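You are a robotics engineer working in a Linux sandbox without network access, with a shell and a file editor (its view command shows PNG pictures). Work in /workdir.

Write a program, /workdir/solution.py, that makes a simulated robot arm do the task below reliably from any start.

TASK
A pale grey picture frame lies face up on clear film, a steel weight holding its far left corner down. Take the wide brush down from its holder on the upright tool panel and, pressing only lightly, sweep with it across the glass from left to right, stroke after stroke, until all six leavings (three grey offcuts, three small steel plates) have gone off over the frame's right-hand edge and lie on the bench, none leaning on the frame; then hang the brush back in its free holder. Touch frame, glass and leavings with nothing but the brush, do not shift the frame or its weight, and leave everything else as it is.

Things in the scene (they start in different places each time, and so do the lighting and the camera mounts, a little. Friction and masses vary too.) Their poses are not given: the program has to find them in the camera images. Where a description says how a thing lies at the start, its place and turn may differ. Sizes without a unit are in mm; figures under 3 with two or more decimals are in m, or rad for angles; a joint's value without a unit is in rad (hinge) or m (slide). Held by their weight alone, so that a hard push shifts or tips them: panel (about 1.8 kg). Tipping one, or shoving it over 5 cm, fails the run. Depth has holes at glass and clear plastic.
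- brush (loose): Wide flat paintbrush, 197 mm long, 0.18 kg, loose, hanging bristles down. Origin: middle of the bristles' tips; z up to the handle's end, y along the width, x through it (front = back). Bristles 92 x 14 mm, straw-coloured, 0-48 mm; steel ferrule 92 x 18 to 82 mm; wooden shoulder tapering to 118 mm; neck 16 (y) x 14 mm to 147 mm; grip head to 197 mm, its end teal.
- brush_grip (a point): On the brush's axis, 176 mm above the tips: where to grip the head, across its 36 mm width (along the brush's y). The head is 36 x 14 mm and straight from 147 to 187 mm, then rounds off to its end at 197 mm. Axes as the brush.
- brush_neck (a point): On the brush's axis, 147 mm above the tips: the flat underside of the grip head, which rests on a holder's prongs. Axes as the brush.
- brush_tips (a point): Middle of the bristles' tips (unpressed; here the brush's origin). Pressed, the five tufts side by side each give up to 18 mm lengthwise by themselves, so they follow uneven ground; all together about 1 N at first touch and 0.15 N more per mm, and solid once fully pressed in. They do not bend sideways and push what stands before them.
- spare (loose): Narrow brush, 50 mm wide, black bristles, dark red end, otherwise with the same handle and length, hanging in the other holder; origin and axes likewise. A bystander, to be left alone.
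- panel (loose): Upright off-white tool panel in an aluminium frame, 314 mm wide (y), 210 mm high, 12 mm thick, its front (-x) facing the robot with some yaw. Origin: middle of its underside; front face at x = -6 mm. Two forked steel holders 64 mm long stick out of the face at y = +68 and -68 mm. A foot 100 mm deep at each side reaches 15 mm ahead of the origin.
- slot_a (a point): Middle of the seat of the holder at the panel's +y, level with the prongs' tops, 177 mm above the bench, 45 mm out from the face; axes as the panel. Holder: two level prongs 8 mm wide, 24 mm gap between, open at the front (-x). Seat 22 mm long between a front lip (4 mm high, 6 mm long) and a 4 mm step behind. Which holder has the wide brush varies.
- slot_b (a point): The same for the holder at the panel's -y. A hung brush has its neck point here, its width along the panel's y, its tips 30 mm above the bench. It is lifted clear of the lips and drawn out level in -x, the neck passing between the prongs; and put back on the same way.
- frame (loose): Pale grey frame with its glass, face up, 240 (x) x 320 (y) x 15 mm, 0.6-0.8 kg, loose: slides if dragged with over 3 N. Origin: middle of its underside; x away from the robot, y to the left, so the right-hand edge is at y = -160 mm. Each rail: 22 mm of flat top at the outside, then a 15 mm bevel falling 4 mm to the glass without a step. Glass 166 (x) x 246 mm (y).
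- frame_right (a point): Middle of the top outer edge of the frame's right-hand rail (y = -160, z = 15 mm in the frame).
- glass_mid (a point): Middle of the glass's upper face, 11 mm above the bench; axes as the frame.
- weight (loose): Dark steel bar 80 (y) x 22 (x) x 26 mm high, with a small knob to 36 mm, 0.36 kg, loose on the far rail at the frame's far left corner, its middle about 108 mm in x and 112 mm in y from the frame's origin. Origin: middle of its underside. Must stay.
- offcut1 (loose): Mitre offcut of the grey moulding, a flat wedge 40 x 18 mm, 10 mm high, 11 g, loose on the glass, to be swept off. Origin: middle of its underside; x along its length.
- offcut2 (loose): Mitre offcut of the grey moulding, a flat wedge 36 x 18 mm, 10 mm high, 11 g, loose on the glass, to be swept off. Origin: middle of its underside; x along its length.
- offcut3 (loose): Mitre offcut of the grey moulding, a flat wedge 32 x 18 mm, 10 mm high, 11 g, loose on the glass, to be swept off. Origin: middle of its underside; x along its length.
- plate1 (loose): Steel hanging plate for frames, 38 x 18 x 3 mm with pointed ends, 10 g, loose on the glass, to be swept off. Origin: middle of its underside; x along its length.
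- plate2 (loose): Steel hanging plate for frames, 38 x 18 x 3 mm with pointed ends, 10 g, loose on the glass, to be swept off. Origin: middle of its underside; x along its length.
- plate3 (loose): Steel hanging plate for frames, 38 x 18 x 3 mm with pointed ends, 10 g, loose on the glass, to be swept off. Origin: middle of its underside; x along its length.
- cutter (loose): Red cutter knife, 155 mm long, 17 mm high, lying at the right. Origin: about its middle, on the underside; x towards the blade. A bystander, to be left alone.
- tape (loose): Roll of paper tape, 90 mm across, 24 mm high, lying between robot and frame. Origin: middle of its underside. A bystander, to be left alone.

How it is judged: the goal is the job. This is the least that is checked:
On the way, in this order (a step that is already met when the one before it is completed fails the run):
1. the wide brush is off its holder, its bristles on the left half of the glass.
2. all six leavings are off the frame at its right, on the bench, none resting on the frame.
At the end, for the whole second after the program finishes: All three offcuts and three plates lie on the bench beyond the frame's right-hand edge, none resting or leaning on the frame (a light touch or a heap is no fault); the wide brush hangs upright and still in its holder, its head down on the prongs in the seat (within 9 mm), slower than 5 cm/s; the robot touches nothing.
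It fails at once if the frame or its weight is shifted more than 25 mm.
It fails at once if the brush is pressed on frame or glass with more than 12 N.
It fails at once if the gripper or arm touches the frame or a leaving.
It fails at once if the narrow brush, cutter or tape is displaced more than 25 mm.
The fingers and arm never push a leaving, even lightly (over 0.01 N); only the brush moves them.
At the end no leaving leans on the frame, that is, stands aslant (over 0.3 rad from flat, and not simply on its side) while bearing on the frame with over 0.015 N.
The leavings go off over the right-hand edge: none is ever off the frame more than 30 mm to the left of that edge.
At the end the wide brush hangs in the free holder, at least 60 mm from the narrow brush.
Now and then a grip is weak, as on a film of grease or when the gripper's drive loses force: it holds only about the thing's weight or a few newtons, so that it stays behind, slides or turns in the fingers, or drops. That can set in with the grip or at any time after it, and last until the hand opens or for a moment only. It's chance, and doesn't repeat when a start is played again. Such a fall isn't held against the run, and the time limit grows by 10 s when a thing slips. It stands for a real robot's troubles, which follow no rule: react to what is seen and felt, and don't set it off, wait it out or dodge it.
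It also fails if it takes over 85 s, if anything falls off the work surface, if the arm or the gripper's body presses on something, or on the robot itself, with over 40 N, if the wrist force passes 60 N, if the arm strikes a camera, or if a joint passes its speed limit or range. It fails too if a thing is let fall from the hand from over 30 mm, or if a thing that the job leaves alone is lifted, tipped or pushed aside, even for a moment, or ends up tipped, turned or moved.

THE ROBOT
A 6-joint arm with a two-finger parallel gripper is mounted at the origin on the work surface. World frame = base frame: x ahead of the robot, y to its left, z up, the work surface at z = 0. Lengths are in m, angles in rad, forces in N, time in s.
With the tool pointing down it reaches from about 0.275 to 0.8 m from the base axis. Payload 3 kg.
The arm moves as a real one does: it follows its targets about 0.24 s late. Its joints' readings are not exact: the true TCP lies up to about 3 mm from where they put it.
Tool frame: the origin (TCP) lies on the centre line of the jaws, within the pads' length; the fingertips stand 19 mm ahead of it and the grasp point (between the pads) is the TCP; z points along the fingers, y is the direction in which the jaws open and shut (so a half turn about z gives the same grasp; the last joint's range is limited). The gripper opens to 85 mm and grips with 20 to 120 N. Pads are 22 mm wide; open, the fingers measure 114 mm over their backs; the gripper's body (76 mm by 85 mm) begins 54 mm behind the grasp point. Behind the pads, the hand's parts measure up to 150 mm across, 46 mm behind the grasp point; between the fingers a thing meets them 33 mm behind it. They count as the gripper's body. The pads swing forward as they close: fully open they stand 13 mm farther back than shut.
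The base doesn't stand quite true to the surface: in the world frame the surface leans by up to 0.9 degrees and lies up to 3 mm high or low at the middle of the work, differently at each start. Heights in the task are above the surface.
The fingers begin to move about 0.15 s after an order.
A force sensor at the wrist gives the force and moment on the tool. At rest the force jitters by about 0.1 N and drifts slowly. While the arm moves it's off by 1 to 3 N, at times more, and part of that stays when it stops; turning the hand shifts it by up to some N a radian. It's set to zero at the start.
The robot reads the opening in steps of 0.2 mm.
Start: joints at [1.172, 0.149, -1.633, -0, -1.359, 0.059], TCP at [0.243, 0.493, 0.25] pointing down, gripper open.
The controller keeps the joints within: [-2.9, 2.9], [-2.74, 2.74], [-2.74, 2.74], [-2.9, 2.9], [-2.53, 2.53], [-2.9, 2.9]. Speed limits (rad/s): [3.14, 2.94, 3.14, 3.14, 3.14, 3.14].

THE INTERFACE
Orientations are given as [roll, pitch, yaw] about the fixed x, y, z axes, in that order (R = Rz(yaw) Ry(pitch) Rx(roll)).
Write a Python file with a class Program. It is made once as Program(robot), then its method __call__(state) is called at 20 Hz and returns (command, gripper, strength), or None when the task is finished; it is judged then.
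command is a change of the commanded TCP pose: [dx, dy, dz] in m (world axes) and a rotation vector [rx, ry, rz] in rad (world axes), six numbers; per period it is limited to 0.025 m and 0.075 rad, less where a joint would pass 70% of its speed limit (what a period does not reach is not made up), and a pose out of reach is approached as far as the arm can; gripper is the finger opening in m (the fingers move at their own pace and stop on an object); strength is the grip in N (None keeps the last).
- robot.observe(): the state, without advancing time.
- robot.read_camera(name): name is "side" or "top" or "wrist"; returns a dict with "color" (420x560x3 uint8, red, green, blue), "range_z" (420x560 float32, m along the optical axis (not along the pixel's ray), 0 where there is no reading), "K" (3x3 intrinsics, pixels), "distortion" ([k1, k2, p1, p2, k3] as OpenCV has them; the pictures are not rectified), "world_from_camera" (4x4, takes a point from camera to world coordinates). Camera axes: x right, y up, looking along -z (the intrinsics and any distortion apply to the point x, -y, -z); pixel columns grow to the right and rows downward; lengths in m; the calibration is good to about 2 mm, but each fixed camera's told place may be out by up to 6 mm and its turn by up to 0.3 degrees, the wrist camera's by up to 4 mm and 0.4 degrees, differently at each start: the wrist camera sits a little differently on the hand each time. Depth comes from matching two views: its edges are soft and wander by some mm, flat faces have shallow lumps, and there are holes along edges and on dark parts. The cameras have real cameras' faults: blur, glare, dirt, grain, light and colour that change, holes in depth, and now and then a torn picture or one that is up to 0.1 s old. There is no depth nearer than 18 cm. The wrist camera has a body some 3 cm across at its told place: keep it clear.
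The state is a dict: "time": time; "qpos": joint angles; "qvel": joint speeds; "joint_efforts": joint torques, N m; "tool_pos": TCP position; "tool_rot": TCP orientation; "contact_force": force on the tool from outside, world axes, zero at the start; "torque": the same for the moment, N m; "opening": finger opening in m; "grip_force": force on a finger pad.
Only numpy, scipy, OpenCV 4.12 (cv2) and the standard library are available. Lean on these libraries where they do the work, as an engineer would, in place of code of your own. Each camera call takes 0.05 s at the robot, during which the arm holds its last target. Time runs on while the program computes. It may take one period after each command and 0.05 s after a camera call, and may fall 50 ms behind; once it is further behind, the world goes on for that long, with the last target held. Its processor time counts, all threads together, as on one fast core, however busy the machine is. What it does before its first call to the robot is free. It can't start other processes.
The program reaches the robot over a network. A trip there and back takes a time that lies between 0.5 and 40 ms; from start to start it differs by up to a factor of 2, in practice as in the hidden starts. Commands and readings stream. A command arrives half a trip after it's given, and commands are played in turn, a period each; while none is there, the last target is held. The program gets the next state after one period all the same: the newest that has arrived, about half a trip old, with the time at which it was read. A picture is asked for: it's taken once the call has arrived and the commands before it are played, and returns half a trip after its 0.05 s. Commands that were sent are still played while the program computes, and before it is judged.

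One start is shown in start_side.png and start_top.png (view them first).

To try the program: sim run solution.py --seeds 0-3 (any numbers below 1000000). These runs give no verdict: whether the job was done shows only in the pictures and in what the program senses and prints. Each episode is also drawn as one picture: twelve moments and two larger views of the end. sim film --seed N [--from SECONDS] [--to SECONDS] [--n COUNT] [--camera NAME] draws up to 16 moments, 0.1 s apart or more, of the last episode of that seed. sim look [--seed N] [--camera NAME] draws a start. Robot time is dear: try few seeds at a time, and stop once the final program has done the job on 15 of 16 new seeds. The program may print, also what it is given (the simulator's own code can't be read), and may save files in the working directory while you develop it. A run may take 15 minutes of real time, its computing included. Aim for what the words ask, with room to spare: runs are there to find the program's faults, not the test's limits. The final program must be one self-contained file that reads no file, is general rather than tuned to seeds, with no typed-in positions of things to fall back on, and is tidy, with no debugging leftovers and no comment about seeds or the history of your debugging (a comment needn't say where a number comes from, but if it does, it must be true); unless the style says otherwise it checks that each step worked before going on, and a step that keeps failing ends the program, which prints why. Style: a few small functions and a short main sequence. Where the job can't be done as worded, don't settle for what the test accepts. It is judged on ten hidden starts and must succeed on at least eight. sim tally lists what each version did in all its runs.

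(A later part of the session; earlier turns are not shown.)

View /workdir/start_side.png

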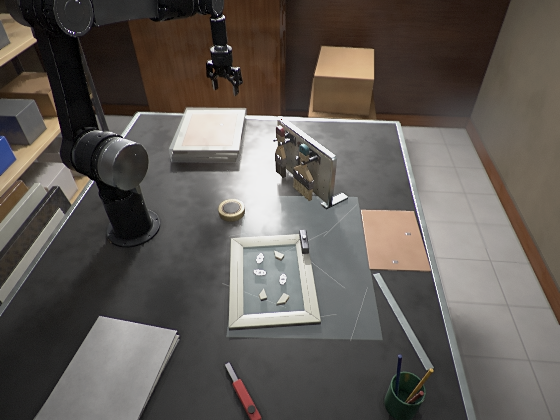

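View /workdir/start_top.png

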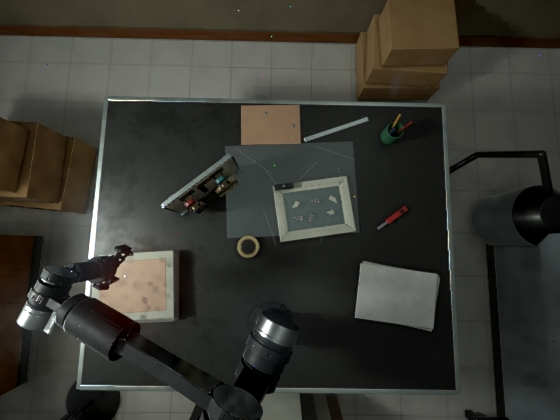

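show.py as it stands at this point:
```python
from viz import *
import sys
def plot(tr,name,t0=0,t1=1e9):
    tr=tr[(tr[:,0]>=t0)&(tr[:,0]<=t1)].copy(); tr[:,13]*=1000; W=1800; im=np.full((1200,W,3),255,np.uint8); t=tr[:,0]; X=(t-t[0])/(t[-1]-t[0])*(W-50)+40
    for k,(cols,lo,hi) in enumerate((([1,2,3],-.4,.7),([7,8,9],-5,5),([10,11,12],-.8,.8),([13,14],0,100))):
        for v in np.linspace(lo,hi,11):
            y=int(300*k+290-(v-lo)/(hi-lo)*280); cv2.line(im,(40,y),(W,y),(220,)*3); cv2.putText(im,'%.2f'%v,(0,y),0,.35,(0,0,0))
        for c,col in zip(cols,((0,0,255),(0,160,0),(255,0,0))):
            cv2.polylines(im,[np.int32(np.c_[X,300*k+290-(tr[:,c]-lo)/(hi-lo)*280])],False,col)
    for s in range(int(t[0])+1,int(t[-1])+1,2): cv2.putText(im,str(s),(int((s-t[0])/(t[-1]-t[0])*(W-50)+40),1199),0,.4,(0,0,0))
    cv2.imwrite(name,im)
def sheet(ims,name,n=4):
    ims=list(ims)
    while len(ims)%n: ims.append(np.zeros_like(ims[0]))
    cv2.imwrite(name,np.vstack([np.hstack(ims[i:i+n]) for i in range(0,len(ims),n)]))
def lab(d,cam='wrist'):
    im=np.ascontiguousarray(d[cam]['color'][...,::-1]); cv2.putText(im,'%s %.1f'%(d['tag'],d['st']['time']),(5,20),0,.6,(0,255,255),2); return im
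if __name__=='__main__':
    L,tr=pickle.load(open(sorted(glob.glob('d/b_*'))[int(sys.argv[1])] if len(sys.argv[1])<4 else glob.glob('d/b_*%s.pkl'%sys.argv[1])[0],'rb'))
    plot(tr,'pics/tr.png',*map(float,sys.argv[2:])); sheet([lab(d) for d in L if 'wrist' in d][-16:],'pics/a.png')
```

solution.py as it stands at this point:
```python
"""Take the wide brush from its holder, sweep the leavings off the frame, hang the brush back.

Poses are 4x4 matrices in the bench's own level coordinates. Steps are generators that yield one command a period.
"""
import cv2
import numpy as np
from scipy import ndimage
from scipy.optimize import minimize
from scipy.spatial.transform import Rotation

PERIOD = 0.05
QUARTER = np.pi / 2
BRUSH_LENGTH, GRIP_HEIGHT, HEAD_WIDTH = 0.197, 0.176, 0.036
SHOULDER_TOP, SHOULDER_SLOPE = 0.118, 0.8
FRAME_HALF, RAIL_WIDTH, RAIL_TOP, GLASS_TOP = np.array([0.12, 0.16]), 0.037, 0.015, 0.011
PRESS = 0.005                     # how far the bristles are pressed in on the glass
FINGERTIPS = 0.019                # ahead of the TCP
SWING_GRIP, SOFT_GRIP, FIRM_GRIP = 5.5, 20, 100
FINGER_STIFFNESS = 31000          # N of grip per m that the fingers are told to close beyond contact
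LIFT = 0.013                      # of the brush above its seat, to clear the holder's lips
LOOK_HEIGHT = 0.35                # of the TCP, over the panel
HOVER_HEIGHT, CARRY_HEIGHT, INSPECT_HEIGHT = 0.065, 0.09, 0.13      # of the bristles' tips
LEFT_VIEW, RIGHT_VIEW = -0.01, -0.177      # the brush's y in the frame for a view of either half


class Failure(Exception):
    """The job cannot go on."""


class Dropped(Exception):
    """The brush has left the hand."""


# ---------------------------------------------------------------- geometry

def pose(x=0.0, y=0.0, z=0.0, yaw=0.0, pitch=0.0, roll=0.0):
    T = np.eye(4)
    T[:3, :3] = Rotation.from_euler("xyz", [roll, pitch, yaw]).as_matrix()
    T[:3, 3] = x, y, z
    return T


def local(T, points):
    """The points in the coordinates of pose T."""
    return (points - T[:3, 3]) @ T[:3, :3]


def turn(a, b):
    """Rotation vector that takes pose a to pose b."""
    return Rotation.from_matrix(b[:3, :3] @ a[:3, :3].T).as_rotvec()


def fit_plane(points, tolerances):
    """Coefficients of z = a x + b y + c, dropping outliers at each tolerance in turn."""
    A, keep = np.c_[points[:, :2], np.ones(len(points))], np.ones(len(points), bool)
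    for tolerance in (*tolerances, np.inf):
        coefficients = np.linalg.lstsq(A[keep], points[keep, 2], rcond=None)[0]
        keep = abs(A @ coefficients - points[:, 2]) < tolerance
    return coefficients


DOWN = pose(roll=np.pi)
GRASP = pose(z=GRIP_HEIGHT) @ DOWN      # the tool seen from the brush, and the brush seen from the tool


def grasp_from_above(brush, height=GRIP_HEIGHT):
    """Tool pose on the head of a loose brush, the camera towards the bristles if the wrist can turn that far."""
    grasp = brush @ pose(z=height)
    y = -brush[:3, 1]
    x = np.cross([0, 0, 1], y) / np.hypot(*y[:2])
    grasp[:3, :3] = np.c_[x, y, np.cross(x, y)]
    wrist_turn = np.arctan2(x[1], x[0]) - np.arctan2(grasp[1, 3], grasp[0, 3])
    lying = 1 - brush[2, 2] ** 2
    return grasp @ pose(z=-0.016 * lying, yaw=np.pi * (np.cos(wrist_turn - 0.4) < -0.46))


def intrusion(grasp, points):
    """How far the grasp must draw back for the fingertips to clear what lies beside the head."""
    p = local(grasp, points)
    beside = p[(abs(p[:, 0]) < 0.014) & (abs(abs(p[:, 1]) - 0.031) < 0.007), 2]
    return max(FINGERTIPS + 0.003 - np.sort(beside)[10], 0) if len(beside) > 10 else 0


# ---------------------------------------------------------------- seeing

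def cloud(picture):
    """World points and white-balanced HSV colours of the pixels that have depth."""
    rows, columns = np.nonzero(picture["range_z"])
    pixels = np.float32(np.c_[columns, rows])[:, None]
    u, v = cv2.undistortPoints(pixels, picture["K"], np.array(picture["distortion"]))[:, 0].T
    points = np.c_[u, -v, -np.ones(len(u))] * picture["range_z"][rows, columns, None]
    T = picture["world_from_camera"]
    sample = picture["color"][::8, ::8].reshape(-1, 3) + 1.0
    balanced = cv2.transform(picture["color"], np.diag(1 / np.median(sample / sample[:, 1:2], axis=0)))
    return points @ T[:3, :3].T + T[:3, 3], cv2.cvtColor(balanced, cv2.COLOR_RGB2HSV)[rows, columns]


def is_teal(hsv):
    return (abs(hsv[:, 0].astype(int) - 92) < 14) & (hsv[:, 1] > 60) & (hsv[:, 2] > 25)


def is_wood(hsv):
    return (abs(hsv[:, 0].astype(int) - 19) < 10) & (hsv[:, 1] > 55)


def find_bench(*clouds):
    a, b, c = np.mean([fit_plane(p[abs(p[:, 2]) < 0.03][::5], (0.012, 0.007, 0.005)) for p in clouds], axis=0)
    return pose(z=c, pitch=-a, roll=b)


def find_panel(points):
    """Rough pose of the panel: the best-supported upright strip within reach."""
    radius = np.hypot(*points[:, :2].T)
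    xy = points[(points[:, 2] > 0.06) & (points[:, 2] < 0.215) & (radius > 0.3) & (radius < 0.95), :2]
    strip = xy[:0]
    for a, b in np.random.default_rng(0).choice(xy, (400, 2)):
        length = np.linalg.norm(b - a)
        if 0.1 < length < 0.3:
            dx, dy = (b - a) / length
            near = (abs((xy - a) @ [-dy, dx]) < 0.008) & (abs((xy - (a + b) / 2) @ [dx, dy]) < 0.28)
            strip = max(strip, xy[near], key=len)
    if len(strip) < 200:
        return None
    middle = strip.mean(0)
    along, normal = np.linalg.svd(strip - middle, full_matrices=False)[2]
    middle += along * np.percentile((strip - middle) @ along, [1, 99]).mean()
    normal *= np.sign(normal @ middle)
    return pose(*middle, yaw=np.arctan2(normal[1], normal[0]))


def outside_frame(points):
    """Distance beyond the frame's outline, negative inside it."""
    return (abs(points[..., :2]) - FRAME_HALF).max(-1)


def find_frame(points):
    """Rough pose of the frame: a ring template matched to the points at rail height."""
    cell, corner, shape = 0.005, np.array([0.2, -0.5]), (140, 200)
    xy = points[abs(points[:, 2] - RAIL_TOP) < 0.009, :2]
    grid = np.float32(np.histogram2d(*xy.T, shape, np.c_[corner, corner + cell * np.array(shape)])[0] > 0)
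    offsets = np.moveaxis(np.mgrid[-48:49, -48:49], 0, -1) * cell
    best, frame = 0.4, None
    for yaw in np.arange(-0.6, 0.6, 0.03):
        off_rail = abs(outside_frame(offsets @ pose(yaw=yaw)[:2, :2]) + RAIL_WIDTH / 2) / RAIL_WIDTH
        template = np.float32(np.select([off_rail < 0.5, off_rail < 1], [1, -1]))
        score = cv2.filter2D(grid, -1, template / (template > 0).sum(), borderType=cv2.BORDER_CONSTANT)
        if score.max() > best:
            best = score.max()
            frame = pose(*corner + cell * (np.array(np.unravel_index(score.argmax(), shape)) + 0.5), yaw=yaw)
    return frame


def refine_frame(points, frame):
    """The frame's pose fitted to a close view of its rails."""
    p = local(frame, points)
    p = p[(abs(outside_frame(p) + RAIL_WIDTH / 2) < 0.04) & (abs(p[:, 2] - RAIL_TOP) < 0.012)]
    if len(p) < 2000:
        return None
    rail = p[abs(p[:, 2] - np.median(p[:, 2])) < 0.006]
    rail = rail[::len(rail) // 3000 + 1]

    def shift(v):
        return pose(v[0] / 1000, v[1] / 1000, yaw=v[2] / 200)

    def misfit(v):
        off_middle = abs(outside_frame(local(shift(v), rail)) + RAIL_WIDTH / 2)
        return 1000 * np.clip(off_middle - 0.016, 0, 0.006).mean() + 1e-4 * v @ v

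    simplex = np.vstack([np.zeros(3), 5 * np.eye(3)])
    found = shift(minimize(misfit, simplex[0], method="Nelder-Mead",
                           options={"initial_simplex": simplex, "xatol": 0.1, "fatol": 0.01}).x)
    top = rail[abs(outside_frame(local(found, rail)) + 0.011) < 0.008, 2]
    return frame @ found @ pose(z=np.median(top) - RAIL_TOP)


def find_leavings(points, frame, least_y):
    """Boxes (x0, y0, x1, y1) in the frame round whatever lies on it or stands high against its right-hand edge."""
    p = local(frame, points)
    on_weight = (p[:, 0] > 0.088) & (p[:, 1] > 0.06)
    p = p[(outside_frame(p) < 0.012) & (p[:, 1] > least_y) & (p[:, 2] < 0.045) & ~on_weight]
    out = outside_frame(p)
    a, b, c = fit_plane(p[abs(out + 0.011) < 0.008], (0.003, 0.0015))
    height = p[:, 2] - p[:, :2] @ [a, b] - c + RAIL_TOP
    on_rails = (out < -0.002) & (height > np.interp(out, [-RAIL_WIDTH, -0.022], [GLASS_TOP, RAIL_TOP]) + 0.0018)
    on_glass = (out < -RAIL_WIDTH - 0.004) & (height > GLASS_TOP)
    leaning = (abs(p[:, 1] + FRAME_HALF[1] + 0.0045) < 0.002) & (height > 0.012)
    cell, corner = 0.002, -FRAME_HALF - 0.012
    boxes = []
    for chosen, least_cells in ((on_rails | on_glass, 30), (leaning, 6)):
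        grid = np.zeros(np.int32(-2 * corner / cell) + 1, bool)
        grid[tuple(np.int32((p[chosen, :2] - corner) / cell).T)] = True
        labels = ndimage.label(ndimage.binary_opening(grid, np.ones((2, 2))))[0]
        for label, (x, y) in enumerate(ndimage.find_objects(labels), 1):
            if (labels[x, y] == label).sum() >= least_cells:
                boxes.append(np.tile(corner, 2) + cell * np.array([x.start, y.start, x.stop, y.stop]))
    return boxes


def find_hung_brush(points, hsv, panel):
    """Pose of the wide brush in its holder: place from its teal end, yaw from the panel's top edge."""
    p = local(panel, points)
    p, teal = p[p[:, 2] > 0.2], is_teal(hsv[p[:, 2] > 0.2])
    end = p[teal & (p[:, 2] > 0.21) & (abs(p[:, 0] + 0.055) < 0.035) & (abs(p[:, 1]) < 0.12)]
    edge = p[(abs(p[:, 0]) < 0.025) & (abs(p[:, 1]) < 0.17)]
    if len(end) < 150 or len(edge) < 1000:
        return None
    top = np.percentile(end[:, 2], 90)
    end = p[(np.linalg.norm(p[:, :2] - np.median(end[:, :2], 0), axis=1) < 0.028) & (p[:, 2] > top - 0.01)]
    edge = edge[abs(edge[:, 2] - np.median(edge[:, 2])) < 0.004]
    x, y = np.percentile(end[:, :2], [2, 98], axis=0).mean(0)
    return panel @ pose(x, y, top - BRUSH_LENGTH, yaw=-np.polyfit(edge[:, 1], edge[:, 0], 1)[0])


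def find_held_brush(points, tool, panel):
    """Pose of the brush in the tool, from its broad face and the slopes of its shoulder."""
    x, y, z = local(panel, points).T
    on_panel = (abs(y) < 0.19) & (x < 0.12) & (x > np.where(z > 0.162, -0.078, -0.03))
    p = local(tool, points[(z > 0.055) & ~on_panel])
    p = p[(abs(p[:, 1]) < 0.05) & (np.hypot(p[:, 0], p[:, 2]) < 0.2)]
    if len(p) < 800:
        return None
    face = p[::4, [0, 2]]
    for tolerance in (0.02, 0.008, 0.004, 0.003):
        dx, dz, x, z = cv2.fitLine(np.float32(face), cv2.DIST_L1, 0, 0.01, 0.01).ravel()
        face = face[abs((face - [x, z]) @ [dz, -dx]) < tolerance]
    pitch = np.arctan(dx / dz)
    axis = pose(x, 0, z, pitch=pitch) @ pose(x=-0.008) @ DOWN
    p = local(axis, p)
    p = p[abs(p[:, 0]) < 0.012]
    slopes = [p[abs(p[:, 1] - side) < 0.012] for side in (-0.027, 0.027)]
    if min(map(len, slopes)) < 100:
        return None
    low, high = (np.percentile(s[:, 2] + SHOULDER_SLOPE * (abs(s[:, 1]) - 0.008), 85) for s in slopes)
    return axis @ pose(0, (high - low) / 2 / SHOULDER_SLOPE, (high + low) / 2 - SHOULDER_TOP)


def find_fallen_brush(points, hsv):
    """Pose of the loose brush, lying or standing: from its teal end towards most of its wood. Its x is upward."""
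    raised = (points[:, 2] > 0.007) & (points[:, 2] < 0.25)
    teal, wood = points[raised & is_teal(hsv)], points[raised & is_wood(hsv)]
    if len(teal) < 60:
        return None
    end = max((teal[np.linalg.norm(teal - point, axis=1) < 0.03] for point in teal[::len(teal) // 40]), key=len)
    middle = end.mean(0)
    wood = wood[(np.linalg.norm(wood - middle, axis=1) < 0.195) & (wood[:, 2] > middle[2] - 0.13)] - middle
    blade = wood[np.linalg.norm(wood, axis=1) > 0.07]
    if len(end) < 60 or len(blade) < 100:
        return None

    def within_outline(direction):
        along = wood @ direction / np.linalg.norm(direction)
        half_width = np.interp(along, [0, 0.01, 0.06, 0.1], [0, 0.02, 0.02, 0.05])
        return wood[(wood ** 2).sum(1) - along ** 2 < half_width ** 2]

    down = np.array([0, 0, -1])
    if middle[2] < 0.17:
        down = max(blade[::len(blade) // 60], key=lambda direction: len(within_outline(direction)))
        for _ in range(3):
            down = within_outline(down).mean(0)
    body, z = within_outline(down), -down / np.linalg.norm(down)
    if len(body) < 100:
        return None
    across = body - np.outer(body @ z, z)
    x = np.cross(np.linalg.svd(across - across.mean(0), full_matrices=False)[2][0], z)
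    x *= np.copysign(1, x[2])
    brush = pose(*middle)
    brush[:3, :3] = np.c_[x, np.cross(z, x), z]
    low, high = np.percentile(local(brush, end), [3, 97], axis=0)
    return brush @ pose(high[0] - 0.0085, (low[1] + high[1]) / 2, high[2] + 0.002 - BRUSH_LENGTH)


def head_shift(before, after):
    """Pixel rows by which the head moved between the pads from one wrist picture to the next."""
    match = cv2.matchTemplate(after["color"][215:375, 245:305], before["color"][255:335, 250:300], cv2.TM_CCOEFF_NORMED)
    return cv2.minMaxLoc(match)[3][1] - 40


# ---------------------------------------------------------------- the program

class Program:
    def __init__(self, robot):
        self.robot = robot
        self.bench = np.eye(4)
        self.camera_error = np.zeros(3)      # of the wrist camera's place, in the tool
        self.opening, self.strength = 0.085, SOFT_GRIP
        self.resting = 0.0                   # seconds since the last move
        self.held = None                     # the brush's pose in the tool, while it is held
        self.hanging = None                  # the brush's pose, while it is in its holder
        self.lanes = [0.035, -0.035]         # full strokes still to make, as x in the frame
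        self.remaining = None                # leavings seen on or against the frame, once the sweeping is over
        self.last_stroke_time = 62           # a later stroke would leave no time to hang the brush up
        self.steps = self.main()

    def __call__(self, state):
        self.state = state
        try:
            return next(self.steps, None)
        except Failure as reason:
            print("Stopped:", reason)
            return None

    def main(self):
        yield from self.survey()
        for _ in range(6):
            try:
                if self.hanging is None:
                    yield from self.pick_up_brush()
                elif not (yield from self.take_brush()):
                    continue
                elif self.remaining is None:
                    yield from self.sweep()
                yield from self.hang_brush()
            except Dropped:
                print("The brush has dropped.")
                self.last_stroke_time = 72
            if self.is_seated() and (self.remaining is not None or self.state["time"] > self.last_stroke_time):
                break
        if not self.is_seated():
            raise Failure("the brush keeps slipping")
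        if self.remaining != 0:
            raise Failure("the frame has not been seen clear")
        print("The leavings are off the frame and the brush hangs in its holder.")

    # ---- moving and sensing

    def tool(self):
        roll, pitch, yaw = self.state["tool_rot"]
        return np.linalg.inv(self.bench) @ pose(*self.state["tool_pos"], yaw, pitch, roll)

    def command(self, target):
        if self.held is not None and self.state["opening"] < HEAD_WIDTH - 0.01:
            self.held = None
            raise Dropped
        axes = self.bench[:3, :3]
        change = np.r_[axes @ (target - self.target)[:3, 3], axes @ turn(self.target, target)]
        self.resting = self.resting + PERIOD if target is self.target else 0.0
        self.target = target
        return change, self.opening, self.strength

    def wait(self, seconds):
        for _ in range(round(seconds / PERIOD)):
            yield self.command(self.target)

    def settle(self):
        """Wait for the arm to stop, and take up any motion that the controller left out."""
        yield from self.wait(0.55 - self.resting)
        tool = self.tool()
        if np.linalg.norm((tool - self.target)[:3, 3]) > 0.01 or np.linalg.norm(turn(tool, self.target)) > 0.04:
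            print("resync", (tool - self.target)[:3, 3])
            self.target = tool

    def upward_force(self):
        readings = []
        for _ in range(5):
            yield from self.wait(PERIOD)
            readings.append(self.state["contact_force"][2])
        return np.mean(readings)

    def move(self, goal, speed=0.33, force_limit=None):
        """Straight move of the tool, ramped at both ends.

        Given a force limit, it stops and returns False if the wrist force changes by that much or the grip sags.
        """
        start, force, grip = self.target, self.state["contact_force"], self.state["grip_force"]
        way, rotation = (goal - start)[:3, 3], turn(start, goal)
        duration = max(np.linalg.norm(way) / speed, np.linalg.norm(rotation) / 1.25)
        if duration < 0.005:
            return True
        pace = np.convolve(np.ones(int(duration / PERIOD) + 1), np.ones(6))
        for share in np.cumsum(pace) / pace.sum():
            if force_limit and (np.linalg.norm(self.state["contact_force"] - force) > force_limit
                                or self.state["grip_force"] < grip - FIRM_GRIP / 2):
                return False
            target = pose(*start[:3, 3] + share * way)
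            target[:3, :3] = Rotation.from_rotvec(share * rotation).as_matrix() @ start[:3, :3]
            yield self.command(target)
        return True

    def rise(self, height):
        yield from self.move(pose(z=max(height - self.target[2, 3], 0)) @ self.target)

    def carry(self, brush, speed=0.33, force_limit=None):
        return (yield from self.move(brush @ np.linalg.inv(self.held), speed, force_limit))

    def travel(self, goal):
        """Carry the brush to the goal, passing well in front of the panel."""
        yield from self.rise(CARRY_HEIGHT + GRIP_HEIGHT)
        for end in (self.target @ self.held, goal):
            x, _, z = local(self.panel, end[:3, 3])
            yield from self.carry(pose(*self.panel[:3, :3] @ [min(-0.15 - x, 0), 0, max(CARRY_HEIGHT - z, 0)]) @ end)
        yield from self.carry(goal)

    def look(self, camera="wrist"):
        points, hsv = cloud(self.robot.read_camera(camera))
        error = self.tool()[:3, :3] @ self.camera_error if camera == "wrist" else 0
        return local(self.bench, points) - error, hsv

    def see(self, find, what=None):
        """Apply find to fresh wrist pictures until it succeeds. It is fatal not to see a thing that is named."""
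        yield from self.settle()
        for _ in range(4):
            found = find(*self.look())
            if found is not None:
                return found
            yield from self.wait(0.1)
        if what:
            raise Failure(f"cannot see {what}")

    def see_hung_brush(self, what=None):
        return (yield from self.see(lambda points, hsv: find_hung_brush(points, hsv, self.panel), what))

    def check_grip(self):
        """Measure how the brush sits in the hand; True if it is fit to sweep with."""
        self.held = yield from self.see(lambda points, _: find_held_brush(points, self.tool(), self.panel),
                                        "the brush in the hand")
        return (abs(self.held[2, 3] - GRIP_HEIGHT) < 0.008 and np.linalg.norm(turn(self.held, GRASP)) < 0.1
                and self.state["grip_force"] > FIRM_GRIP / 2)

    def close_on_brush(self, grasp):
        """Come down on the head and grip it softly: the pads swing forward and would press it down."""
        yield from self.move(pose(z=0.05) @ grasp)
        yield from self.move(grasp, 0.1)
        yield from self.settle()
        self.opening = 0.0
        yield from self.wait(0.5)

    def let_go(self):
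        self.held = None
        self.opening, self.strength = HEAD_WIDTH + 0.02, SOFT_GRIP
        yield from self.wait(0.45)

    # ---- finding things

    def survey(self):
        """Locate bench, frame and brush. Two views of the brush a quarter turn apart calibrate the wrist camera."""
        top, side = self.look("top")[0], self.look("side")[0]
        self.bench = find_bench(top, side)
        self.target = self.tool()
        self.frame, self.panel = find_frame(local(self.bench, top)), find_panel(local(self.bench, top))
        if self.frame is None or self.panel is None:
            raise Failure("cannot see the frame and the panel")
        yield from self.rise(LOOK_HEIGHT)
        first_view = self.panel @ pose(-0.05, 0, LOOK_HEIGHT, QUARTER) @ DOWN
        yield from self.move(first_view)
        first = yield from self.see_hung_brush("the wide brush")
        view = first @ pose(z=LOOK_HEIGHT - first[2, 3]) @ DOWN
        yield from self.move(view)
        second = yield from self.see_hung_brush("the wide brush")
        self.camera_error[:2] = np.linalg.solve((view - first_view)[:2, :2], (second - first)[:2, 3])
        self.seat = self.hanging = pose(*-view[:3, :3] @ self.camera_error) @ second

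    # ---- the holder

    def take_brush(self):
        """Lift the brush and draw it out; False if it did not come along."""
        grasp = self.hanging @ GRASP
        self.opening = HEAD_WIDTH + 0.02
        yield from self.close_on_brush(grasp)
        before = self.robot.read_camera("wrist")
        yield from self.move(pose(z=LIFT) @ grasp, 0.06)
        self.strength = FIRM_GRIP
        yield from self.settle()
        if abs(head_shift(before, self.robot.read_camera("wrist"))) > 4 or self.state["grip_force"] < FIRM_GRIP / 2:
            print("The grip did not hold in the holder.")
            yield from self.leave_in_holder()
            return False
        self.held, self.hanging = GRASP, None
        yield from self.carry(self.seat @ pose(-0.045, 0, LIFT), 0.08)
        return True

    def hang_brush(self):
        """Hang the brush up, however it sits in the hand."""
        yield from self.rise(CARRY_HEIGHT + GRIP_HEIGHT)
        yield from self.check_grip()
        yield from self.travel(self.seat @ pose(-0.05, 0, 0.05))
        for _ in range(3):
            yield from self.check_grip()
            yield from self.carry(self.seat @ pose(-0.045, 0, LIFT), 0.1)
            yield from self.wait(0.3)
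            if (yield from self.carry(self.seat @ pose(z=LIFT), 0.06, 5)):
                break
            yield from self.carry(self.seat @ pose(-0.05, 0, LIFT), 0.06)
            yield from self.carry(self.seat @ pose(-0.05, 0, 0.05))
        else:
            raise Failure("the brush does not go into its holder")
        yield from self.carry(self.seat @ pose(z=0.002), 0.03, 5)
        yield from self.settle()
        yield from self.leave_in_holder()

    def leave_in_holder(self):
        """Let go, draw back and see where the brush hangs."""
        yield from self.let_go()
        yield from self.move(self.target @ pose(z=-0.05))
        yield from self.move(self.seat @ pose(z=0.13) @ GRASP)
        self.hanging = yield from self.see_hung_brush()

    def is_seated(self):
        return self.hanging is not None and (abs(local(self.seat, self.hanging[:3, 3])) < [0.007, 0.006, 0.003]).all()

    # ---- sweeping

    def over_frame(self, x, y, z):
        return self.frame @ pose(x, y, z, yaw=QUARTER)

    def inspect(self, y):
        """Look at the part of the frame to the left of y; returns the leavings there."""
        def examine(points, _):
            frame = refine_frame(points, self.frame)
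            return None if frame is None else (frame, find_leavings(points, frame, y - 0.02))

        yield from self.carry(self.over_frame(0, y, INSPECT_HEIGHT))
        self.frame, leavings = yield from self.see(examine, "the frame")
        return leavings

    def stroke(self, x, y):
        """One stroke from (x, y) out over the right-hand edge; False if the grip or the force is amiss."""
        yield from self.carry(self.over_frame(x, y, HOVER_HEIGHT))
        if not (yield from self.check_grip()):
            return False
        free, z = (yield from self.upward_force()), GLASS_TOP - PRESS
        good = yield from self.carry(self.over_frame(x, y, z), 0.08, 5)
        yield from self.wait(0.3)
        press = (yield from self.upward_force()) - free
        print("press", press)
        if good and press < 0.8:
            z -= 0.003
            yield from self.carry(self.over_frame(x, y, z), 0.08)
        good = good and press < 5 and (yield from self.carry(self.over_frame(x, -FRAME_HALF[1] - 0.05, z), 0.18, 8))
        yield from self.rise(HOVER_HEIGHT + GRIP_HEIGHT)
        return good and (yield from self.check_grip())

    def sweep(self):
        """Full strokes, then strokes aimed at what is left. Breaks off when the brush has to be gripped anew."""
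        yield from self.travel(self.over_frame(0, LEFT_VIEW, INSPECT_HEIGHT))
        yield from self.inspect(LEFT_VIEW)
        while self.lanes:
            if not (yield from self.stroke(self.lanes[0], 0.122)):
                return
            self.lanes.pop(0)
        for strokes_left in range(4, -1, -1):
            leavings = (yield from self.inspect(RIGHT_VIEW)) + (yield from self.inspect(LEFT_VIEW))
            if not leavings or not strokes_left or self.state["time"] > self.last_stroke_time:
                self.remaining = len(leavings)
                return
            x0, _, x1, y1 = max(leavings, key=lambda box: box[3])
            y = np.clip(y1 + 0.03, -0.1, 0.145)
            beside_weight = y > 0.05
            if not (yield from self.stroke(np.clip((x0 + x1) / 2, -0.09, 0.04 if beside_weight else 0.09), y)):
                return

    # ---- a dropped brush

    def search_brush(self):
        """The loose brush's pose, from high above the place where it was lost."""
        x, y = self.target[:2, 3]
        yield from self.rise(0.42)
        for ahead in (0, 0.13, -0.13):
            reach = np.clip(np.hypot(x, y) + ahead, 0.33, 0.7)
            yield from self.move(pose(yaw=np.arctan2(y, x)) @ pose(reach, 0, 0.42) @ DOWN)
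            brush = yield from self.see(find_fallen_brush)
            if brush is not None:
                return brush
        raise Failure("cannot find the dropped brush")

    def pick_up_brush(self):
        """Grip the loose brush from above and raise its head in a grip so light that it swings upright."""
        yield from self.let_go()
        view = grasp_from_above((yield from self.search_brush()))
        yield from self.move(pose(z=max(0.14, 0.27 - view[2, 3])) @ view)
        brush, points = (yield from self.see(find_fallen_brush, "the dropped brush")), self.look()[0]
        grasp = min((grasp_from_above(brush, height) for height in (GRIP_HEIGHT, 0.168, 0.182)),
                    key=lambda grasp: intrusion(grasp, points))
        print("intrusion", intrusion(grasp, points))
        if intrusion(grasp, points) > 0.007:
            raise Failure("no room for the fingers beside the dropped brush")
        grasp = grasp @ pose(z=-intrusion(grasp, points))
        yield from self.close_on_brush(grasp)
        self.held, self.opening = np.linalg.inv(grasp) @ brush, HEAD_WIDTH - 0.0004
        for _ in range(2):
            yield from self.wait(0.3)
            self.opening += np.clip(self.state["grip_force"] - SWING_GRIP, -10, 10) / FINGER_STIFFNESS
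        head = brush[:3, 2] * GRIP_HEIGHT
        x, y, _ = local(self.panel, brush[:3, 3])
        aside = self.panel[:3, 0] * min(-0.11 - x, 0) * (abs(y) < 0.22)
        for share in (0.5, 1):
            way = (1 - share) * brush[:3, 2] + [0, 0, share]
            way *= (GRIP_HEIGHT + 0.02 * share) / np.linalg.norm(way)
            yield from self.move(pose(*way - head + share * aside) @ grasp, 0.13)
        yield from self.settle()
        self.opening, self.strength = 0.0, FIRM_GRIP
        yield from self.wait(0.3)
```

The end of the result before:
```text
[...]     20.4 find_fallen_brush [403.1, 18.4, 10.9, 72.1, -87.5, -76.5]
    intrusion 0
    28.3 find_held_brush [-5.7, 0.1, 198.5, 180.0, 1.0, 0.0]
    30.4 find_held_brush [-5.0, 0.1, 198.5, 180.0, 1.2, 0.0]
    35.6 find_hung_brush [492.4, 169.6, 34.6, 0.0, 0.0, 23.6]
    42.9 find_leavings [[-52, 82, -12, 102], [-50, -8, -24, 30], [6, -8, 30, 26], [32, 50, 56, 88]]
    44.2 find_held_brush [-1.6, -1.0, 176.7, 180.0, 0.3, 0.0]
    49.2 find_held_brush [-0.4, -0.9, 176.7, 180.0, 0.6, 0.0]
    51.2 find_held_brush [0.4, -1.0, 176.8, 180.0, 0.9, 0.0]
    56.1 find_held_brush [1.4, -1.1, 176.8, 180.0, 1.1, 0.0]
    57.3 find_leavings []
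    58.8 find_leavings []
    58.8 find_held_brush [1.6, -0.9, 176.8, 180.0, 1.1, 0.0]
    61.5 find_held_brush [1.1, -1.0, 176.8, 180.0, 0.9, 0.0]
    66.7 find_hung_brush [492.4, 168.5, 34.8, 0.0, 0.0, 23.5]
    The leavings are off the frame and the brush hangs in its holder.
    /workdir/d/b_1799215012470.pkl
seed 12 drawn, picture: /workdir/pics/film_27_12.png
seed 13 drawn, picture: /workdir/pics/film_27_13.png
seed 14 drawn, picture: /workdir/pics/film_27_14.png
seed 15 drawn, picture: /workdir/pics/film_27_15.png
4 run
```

```bash
cd /workdir; python3 - <<'E'
from show import *
from solution import head_shift
ims=[]
for k in ('047079','014176'):
    L,tr=pickle.load(open(glob.glob('d/b_*%s*'%k)[0],'rb'))
    W=[d for d in L if d['tag']=='wrist' and d['held'] is None and d['st']['opening']<.04]
    for a,b in zip(W[::2],W[1::2]): print(k,a['st']['time'],head_shift(a['wrist'],b['wrist']),a['st']['grip_force'],b['st']['grip_force']); ims+=[lab(a),lab(b)]
    if k=='047079': plot(tr,'pics/tr.png',17,58)
sheet(ims,'pics/a.png')
E
```

View /workdir/pics/a.png

View /workdir/pics/tr.png

```text
047079 6.9667 -1 24.828436779789627 102.66059294342995
047079 47.6167 -1 25.08278609253466 35.51336009055376
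047079 53.2 -5 24.96357743628323 102.79901660978794
047079 58.7417 -1 23.547411414328963 103.06615188717842
014176 7.4833 -1 25.20970892161131 102.6257798820734
014176 28.375 -5 25.144274029880762 102.4619422852993
014176 33.8833 -1 25.072029065340757 102.61232949793339
```

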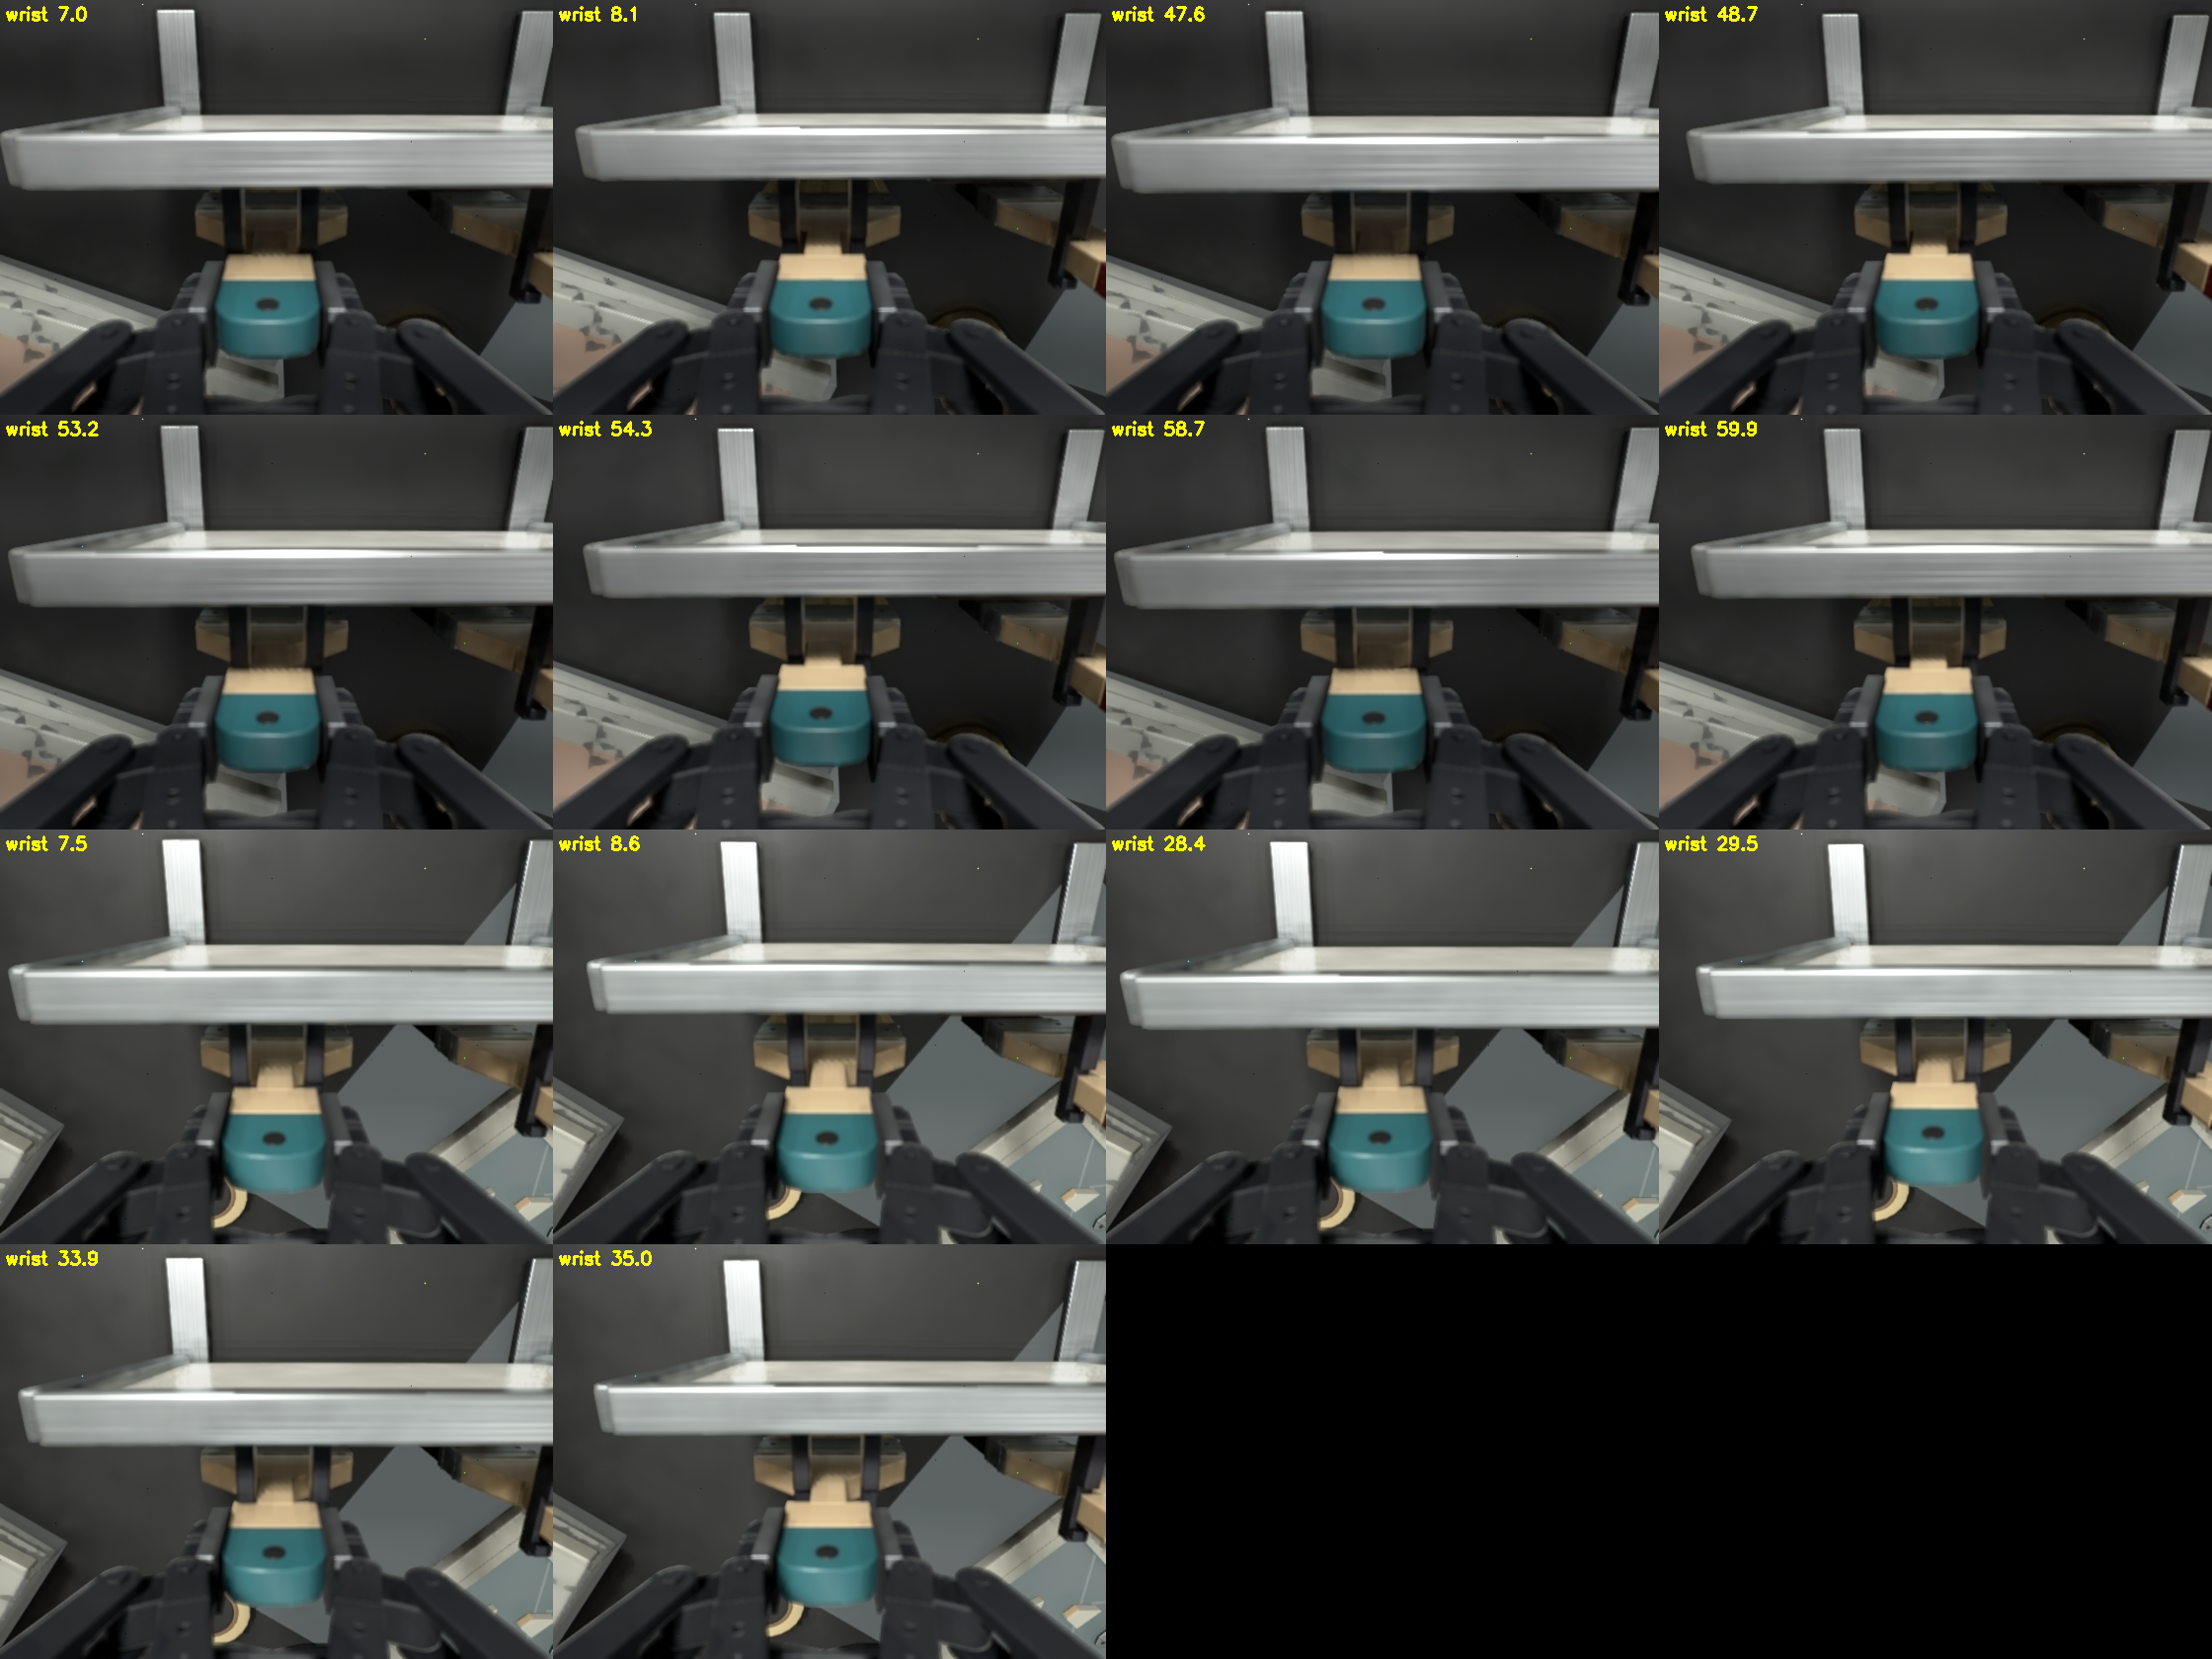

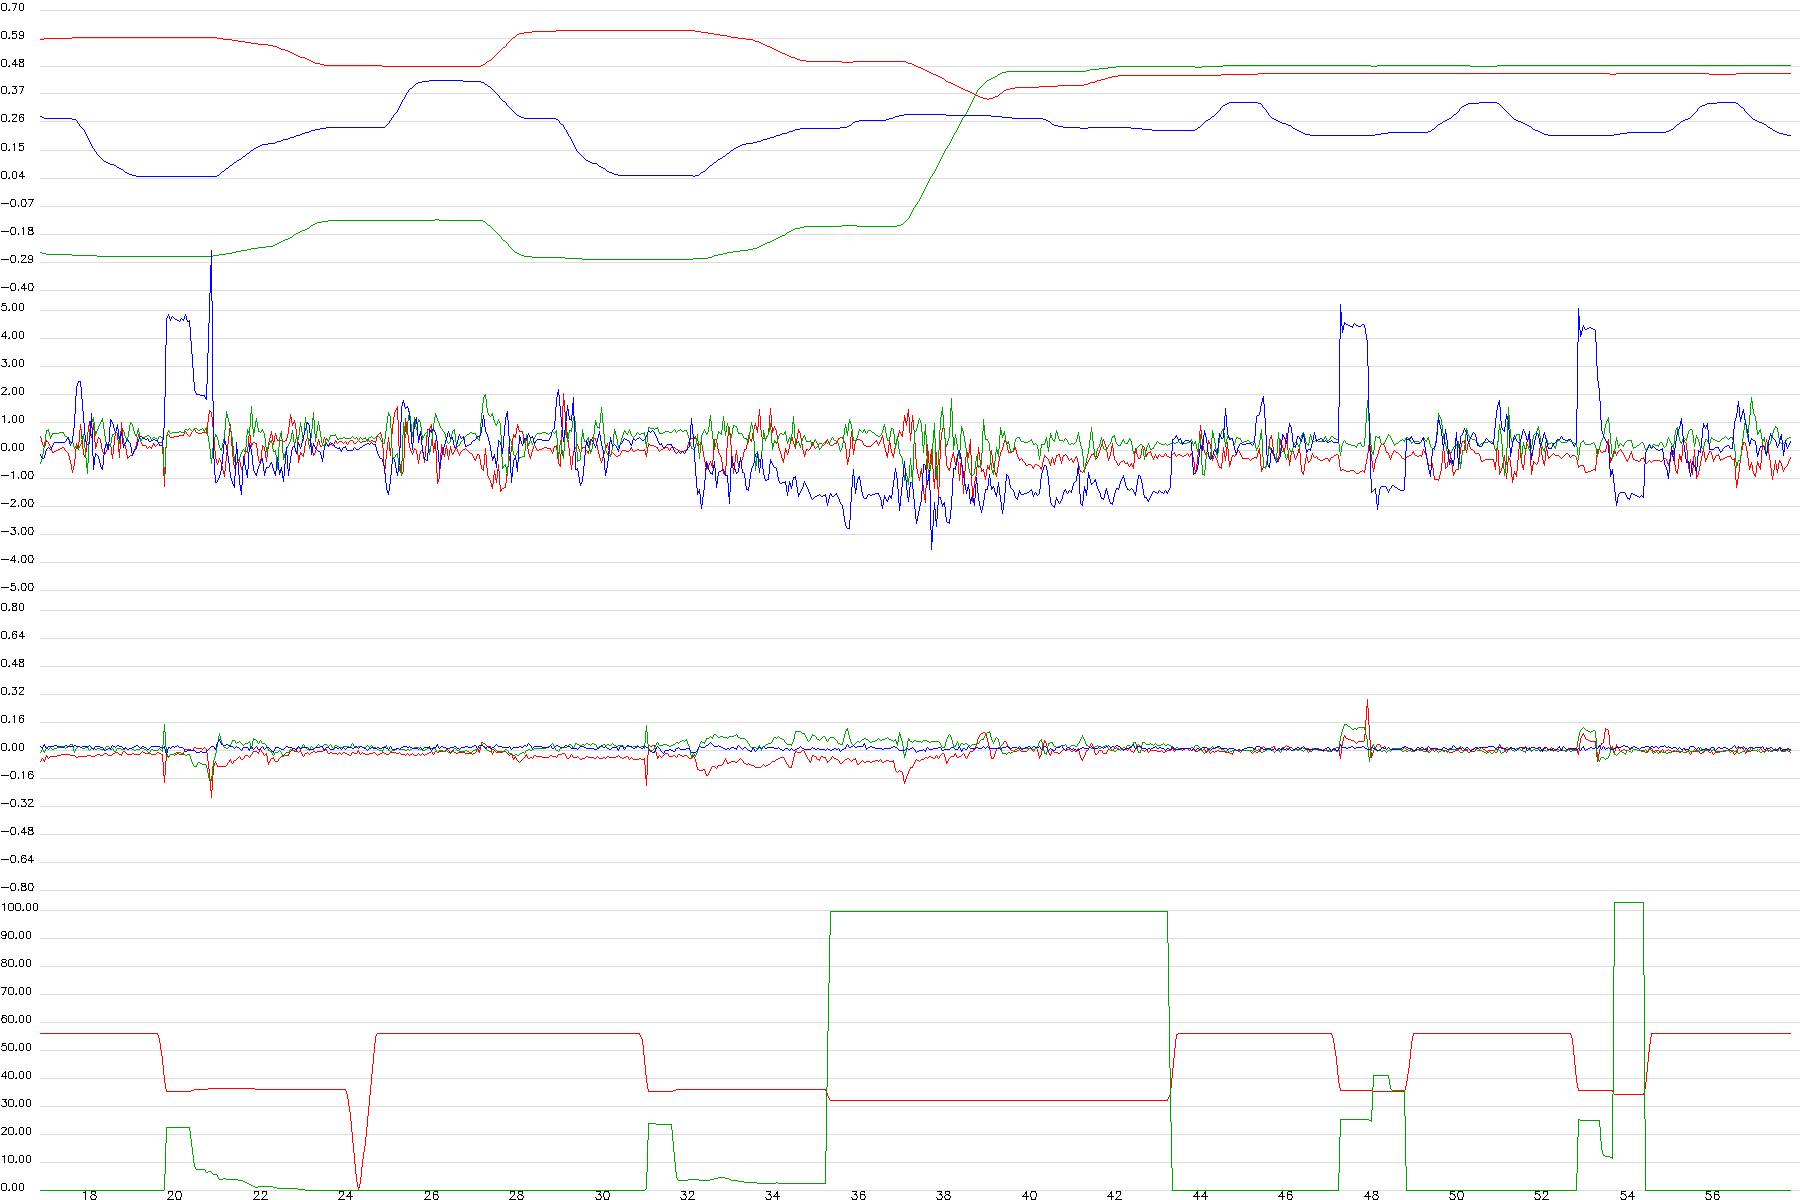

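```bash
cd /workdir; python3 - <<'E'
s=open('solution.py').read()
s=s.replace('''        self.target = target
        return change, self.opening, self.strength
''','''        self.target = target
        if self.strength < SOFT_GRIP:        # below the gripper's range, so held by trimming the opening
            self.opening += 0.15 * (self.state["grip_force"] - self.strength) / FINGER_STIFFNESS
        return change, self.opening, max(self.strength, SOFT_GRIP)
''')
s=s.replace("= 5.5, 20, 100","= 6, 20, 100")
s=s.replace('''        self.held, self.opening = np.linalg.inv(grasp) @ brush, HEAD_WIDTH - 0.0004
        for _ in range(2):
            yield from self.wait(0.3)
            self.opening += np.clip(self.state["grip_force"] - SWING_GRIP, -10, 10) / FINGER_STIFFNESS
        head = brush[:3, 2] * GRIP_HEIGHT
''','''        self.held = np.linalg.inv(grasp) @ brush
        self.opening, self.strength = self.state["opening"] - 0.0002, SWING_GRIP
        yield from self.move(pose(z=0.015) @ grasp, 0.04)
        head = brush[:3, 2] * GRIP_HEIGHT
''')
s=s.replace('''def grasp_from_above(brush, height=GRIP_HEIGHT):
    """Tool pose on the head of a loose brush, the camera towards the bristles if the wrist can turn that far."""
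    grasp = brush @ pose(z=height)
''','''def grasp_from_above(brush, along=0.0):
    """Tool pose on the head of a loose brush, the camera towards the bristles if the wrist can turn that far.

    A lying brush is taken low on its head, and with the fingertips only so that they clear what it lies on.
    """
    lying = 1 - brush[2, 2] ** 2
    grasp = brush @ pose(z=GRIP_HEIGHT - 0.012 * lying + along)
''').replace('''    lying = 1 - brush[2, 2] ** 2
    return grasp''','''    return grasp''')
s=s.replace("grasp_from_above(brush, height) for height in (GRIP_HEIGHT, 0.168, 0.182)","grasp_from_above(brush, along) for along in (0, 0.007, 0.014)")
s=s.replace("for ahead in (0, 0.13, -0.13):","for ahead in (-0.03, -0.16, 0.12):")
open('solution.py','w').write(s)
from show import *
L,tr=pickle.load(open(glob.glob('d/b_*012470*')[0],'rb'))
W=[d for d in L if d['tag']=='fallen_brush']; sheet([lab(W[i]) for i in (0,4,8,9)],'pics/a.png',2); print([W[i]['st']['tool_pos'] for i in (0,4,8,9)])
E
```

View /workdir/pics/a.png

```text
[array([ 0.49981924, -0.12905887,  0.41564722]), array([ 0.62583109, -0.16022654,  0.41606158]), array([ 0.37512641, -0.09896703,  0.41614246]), array([0.22910258, 0.0276227 , 0.26824416])]
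```

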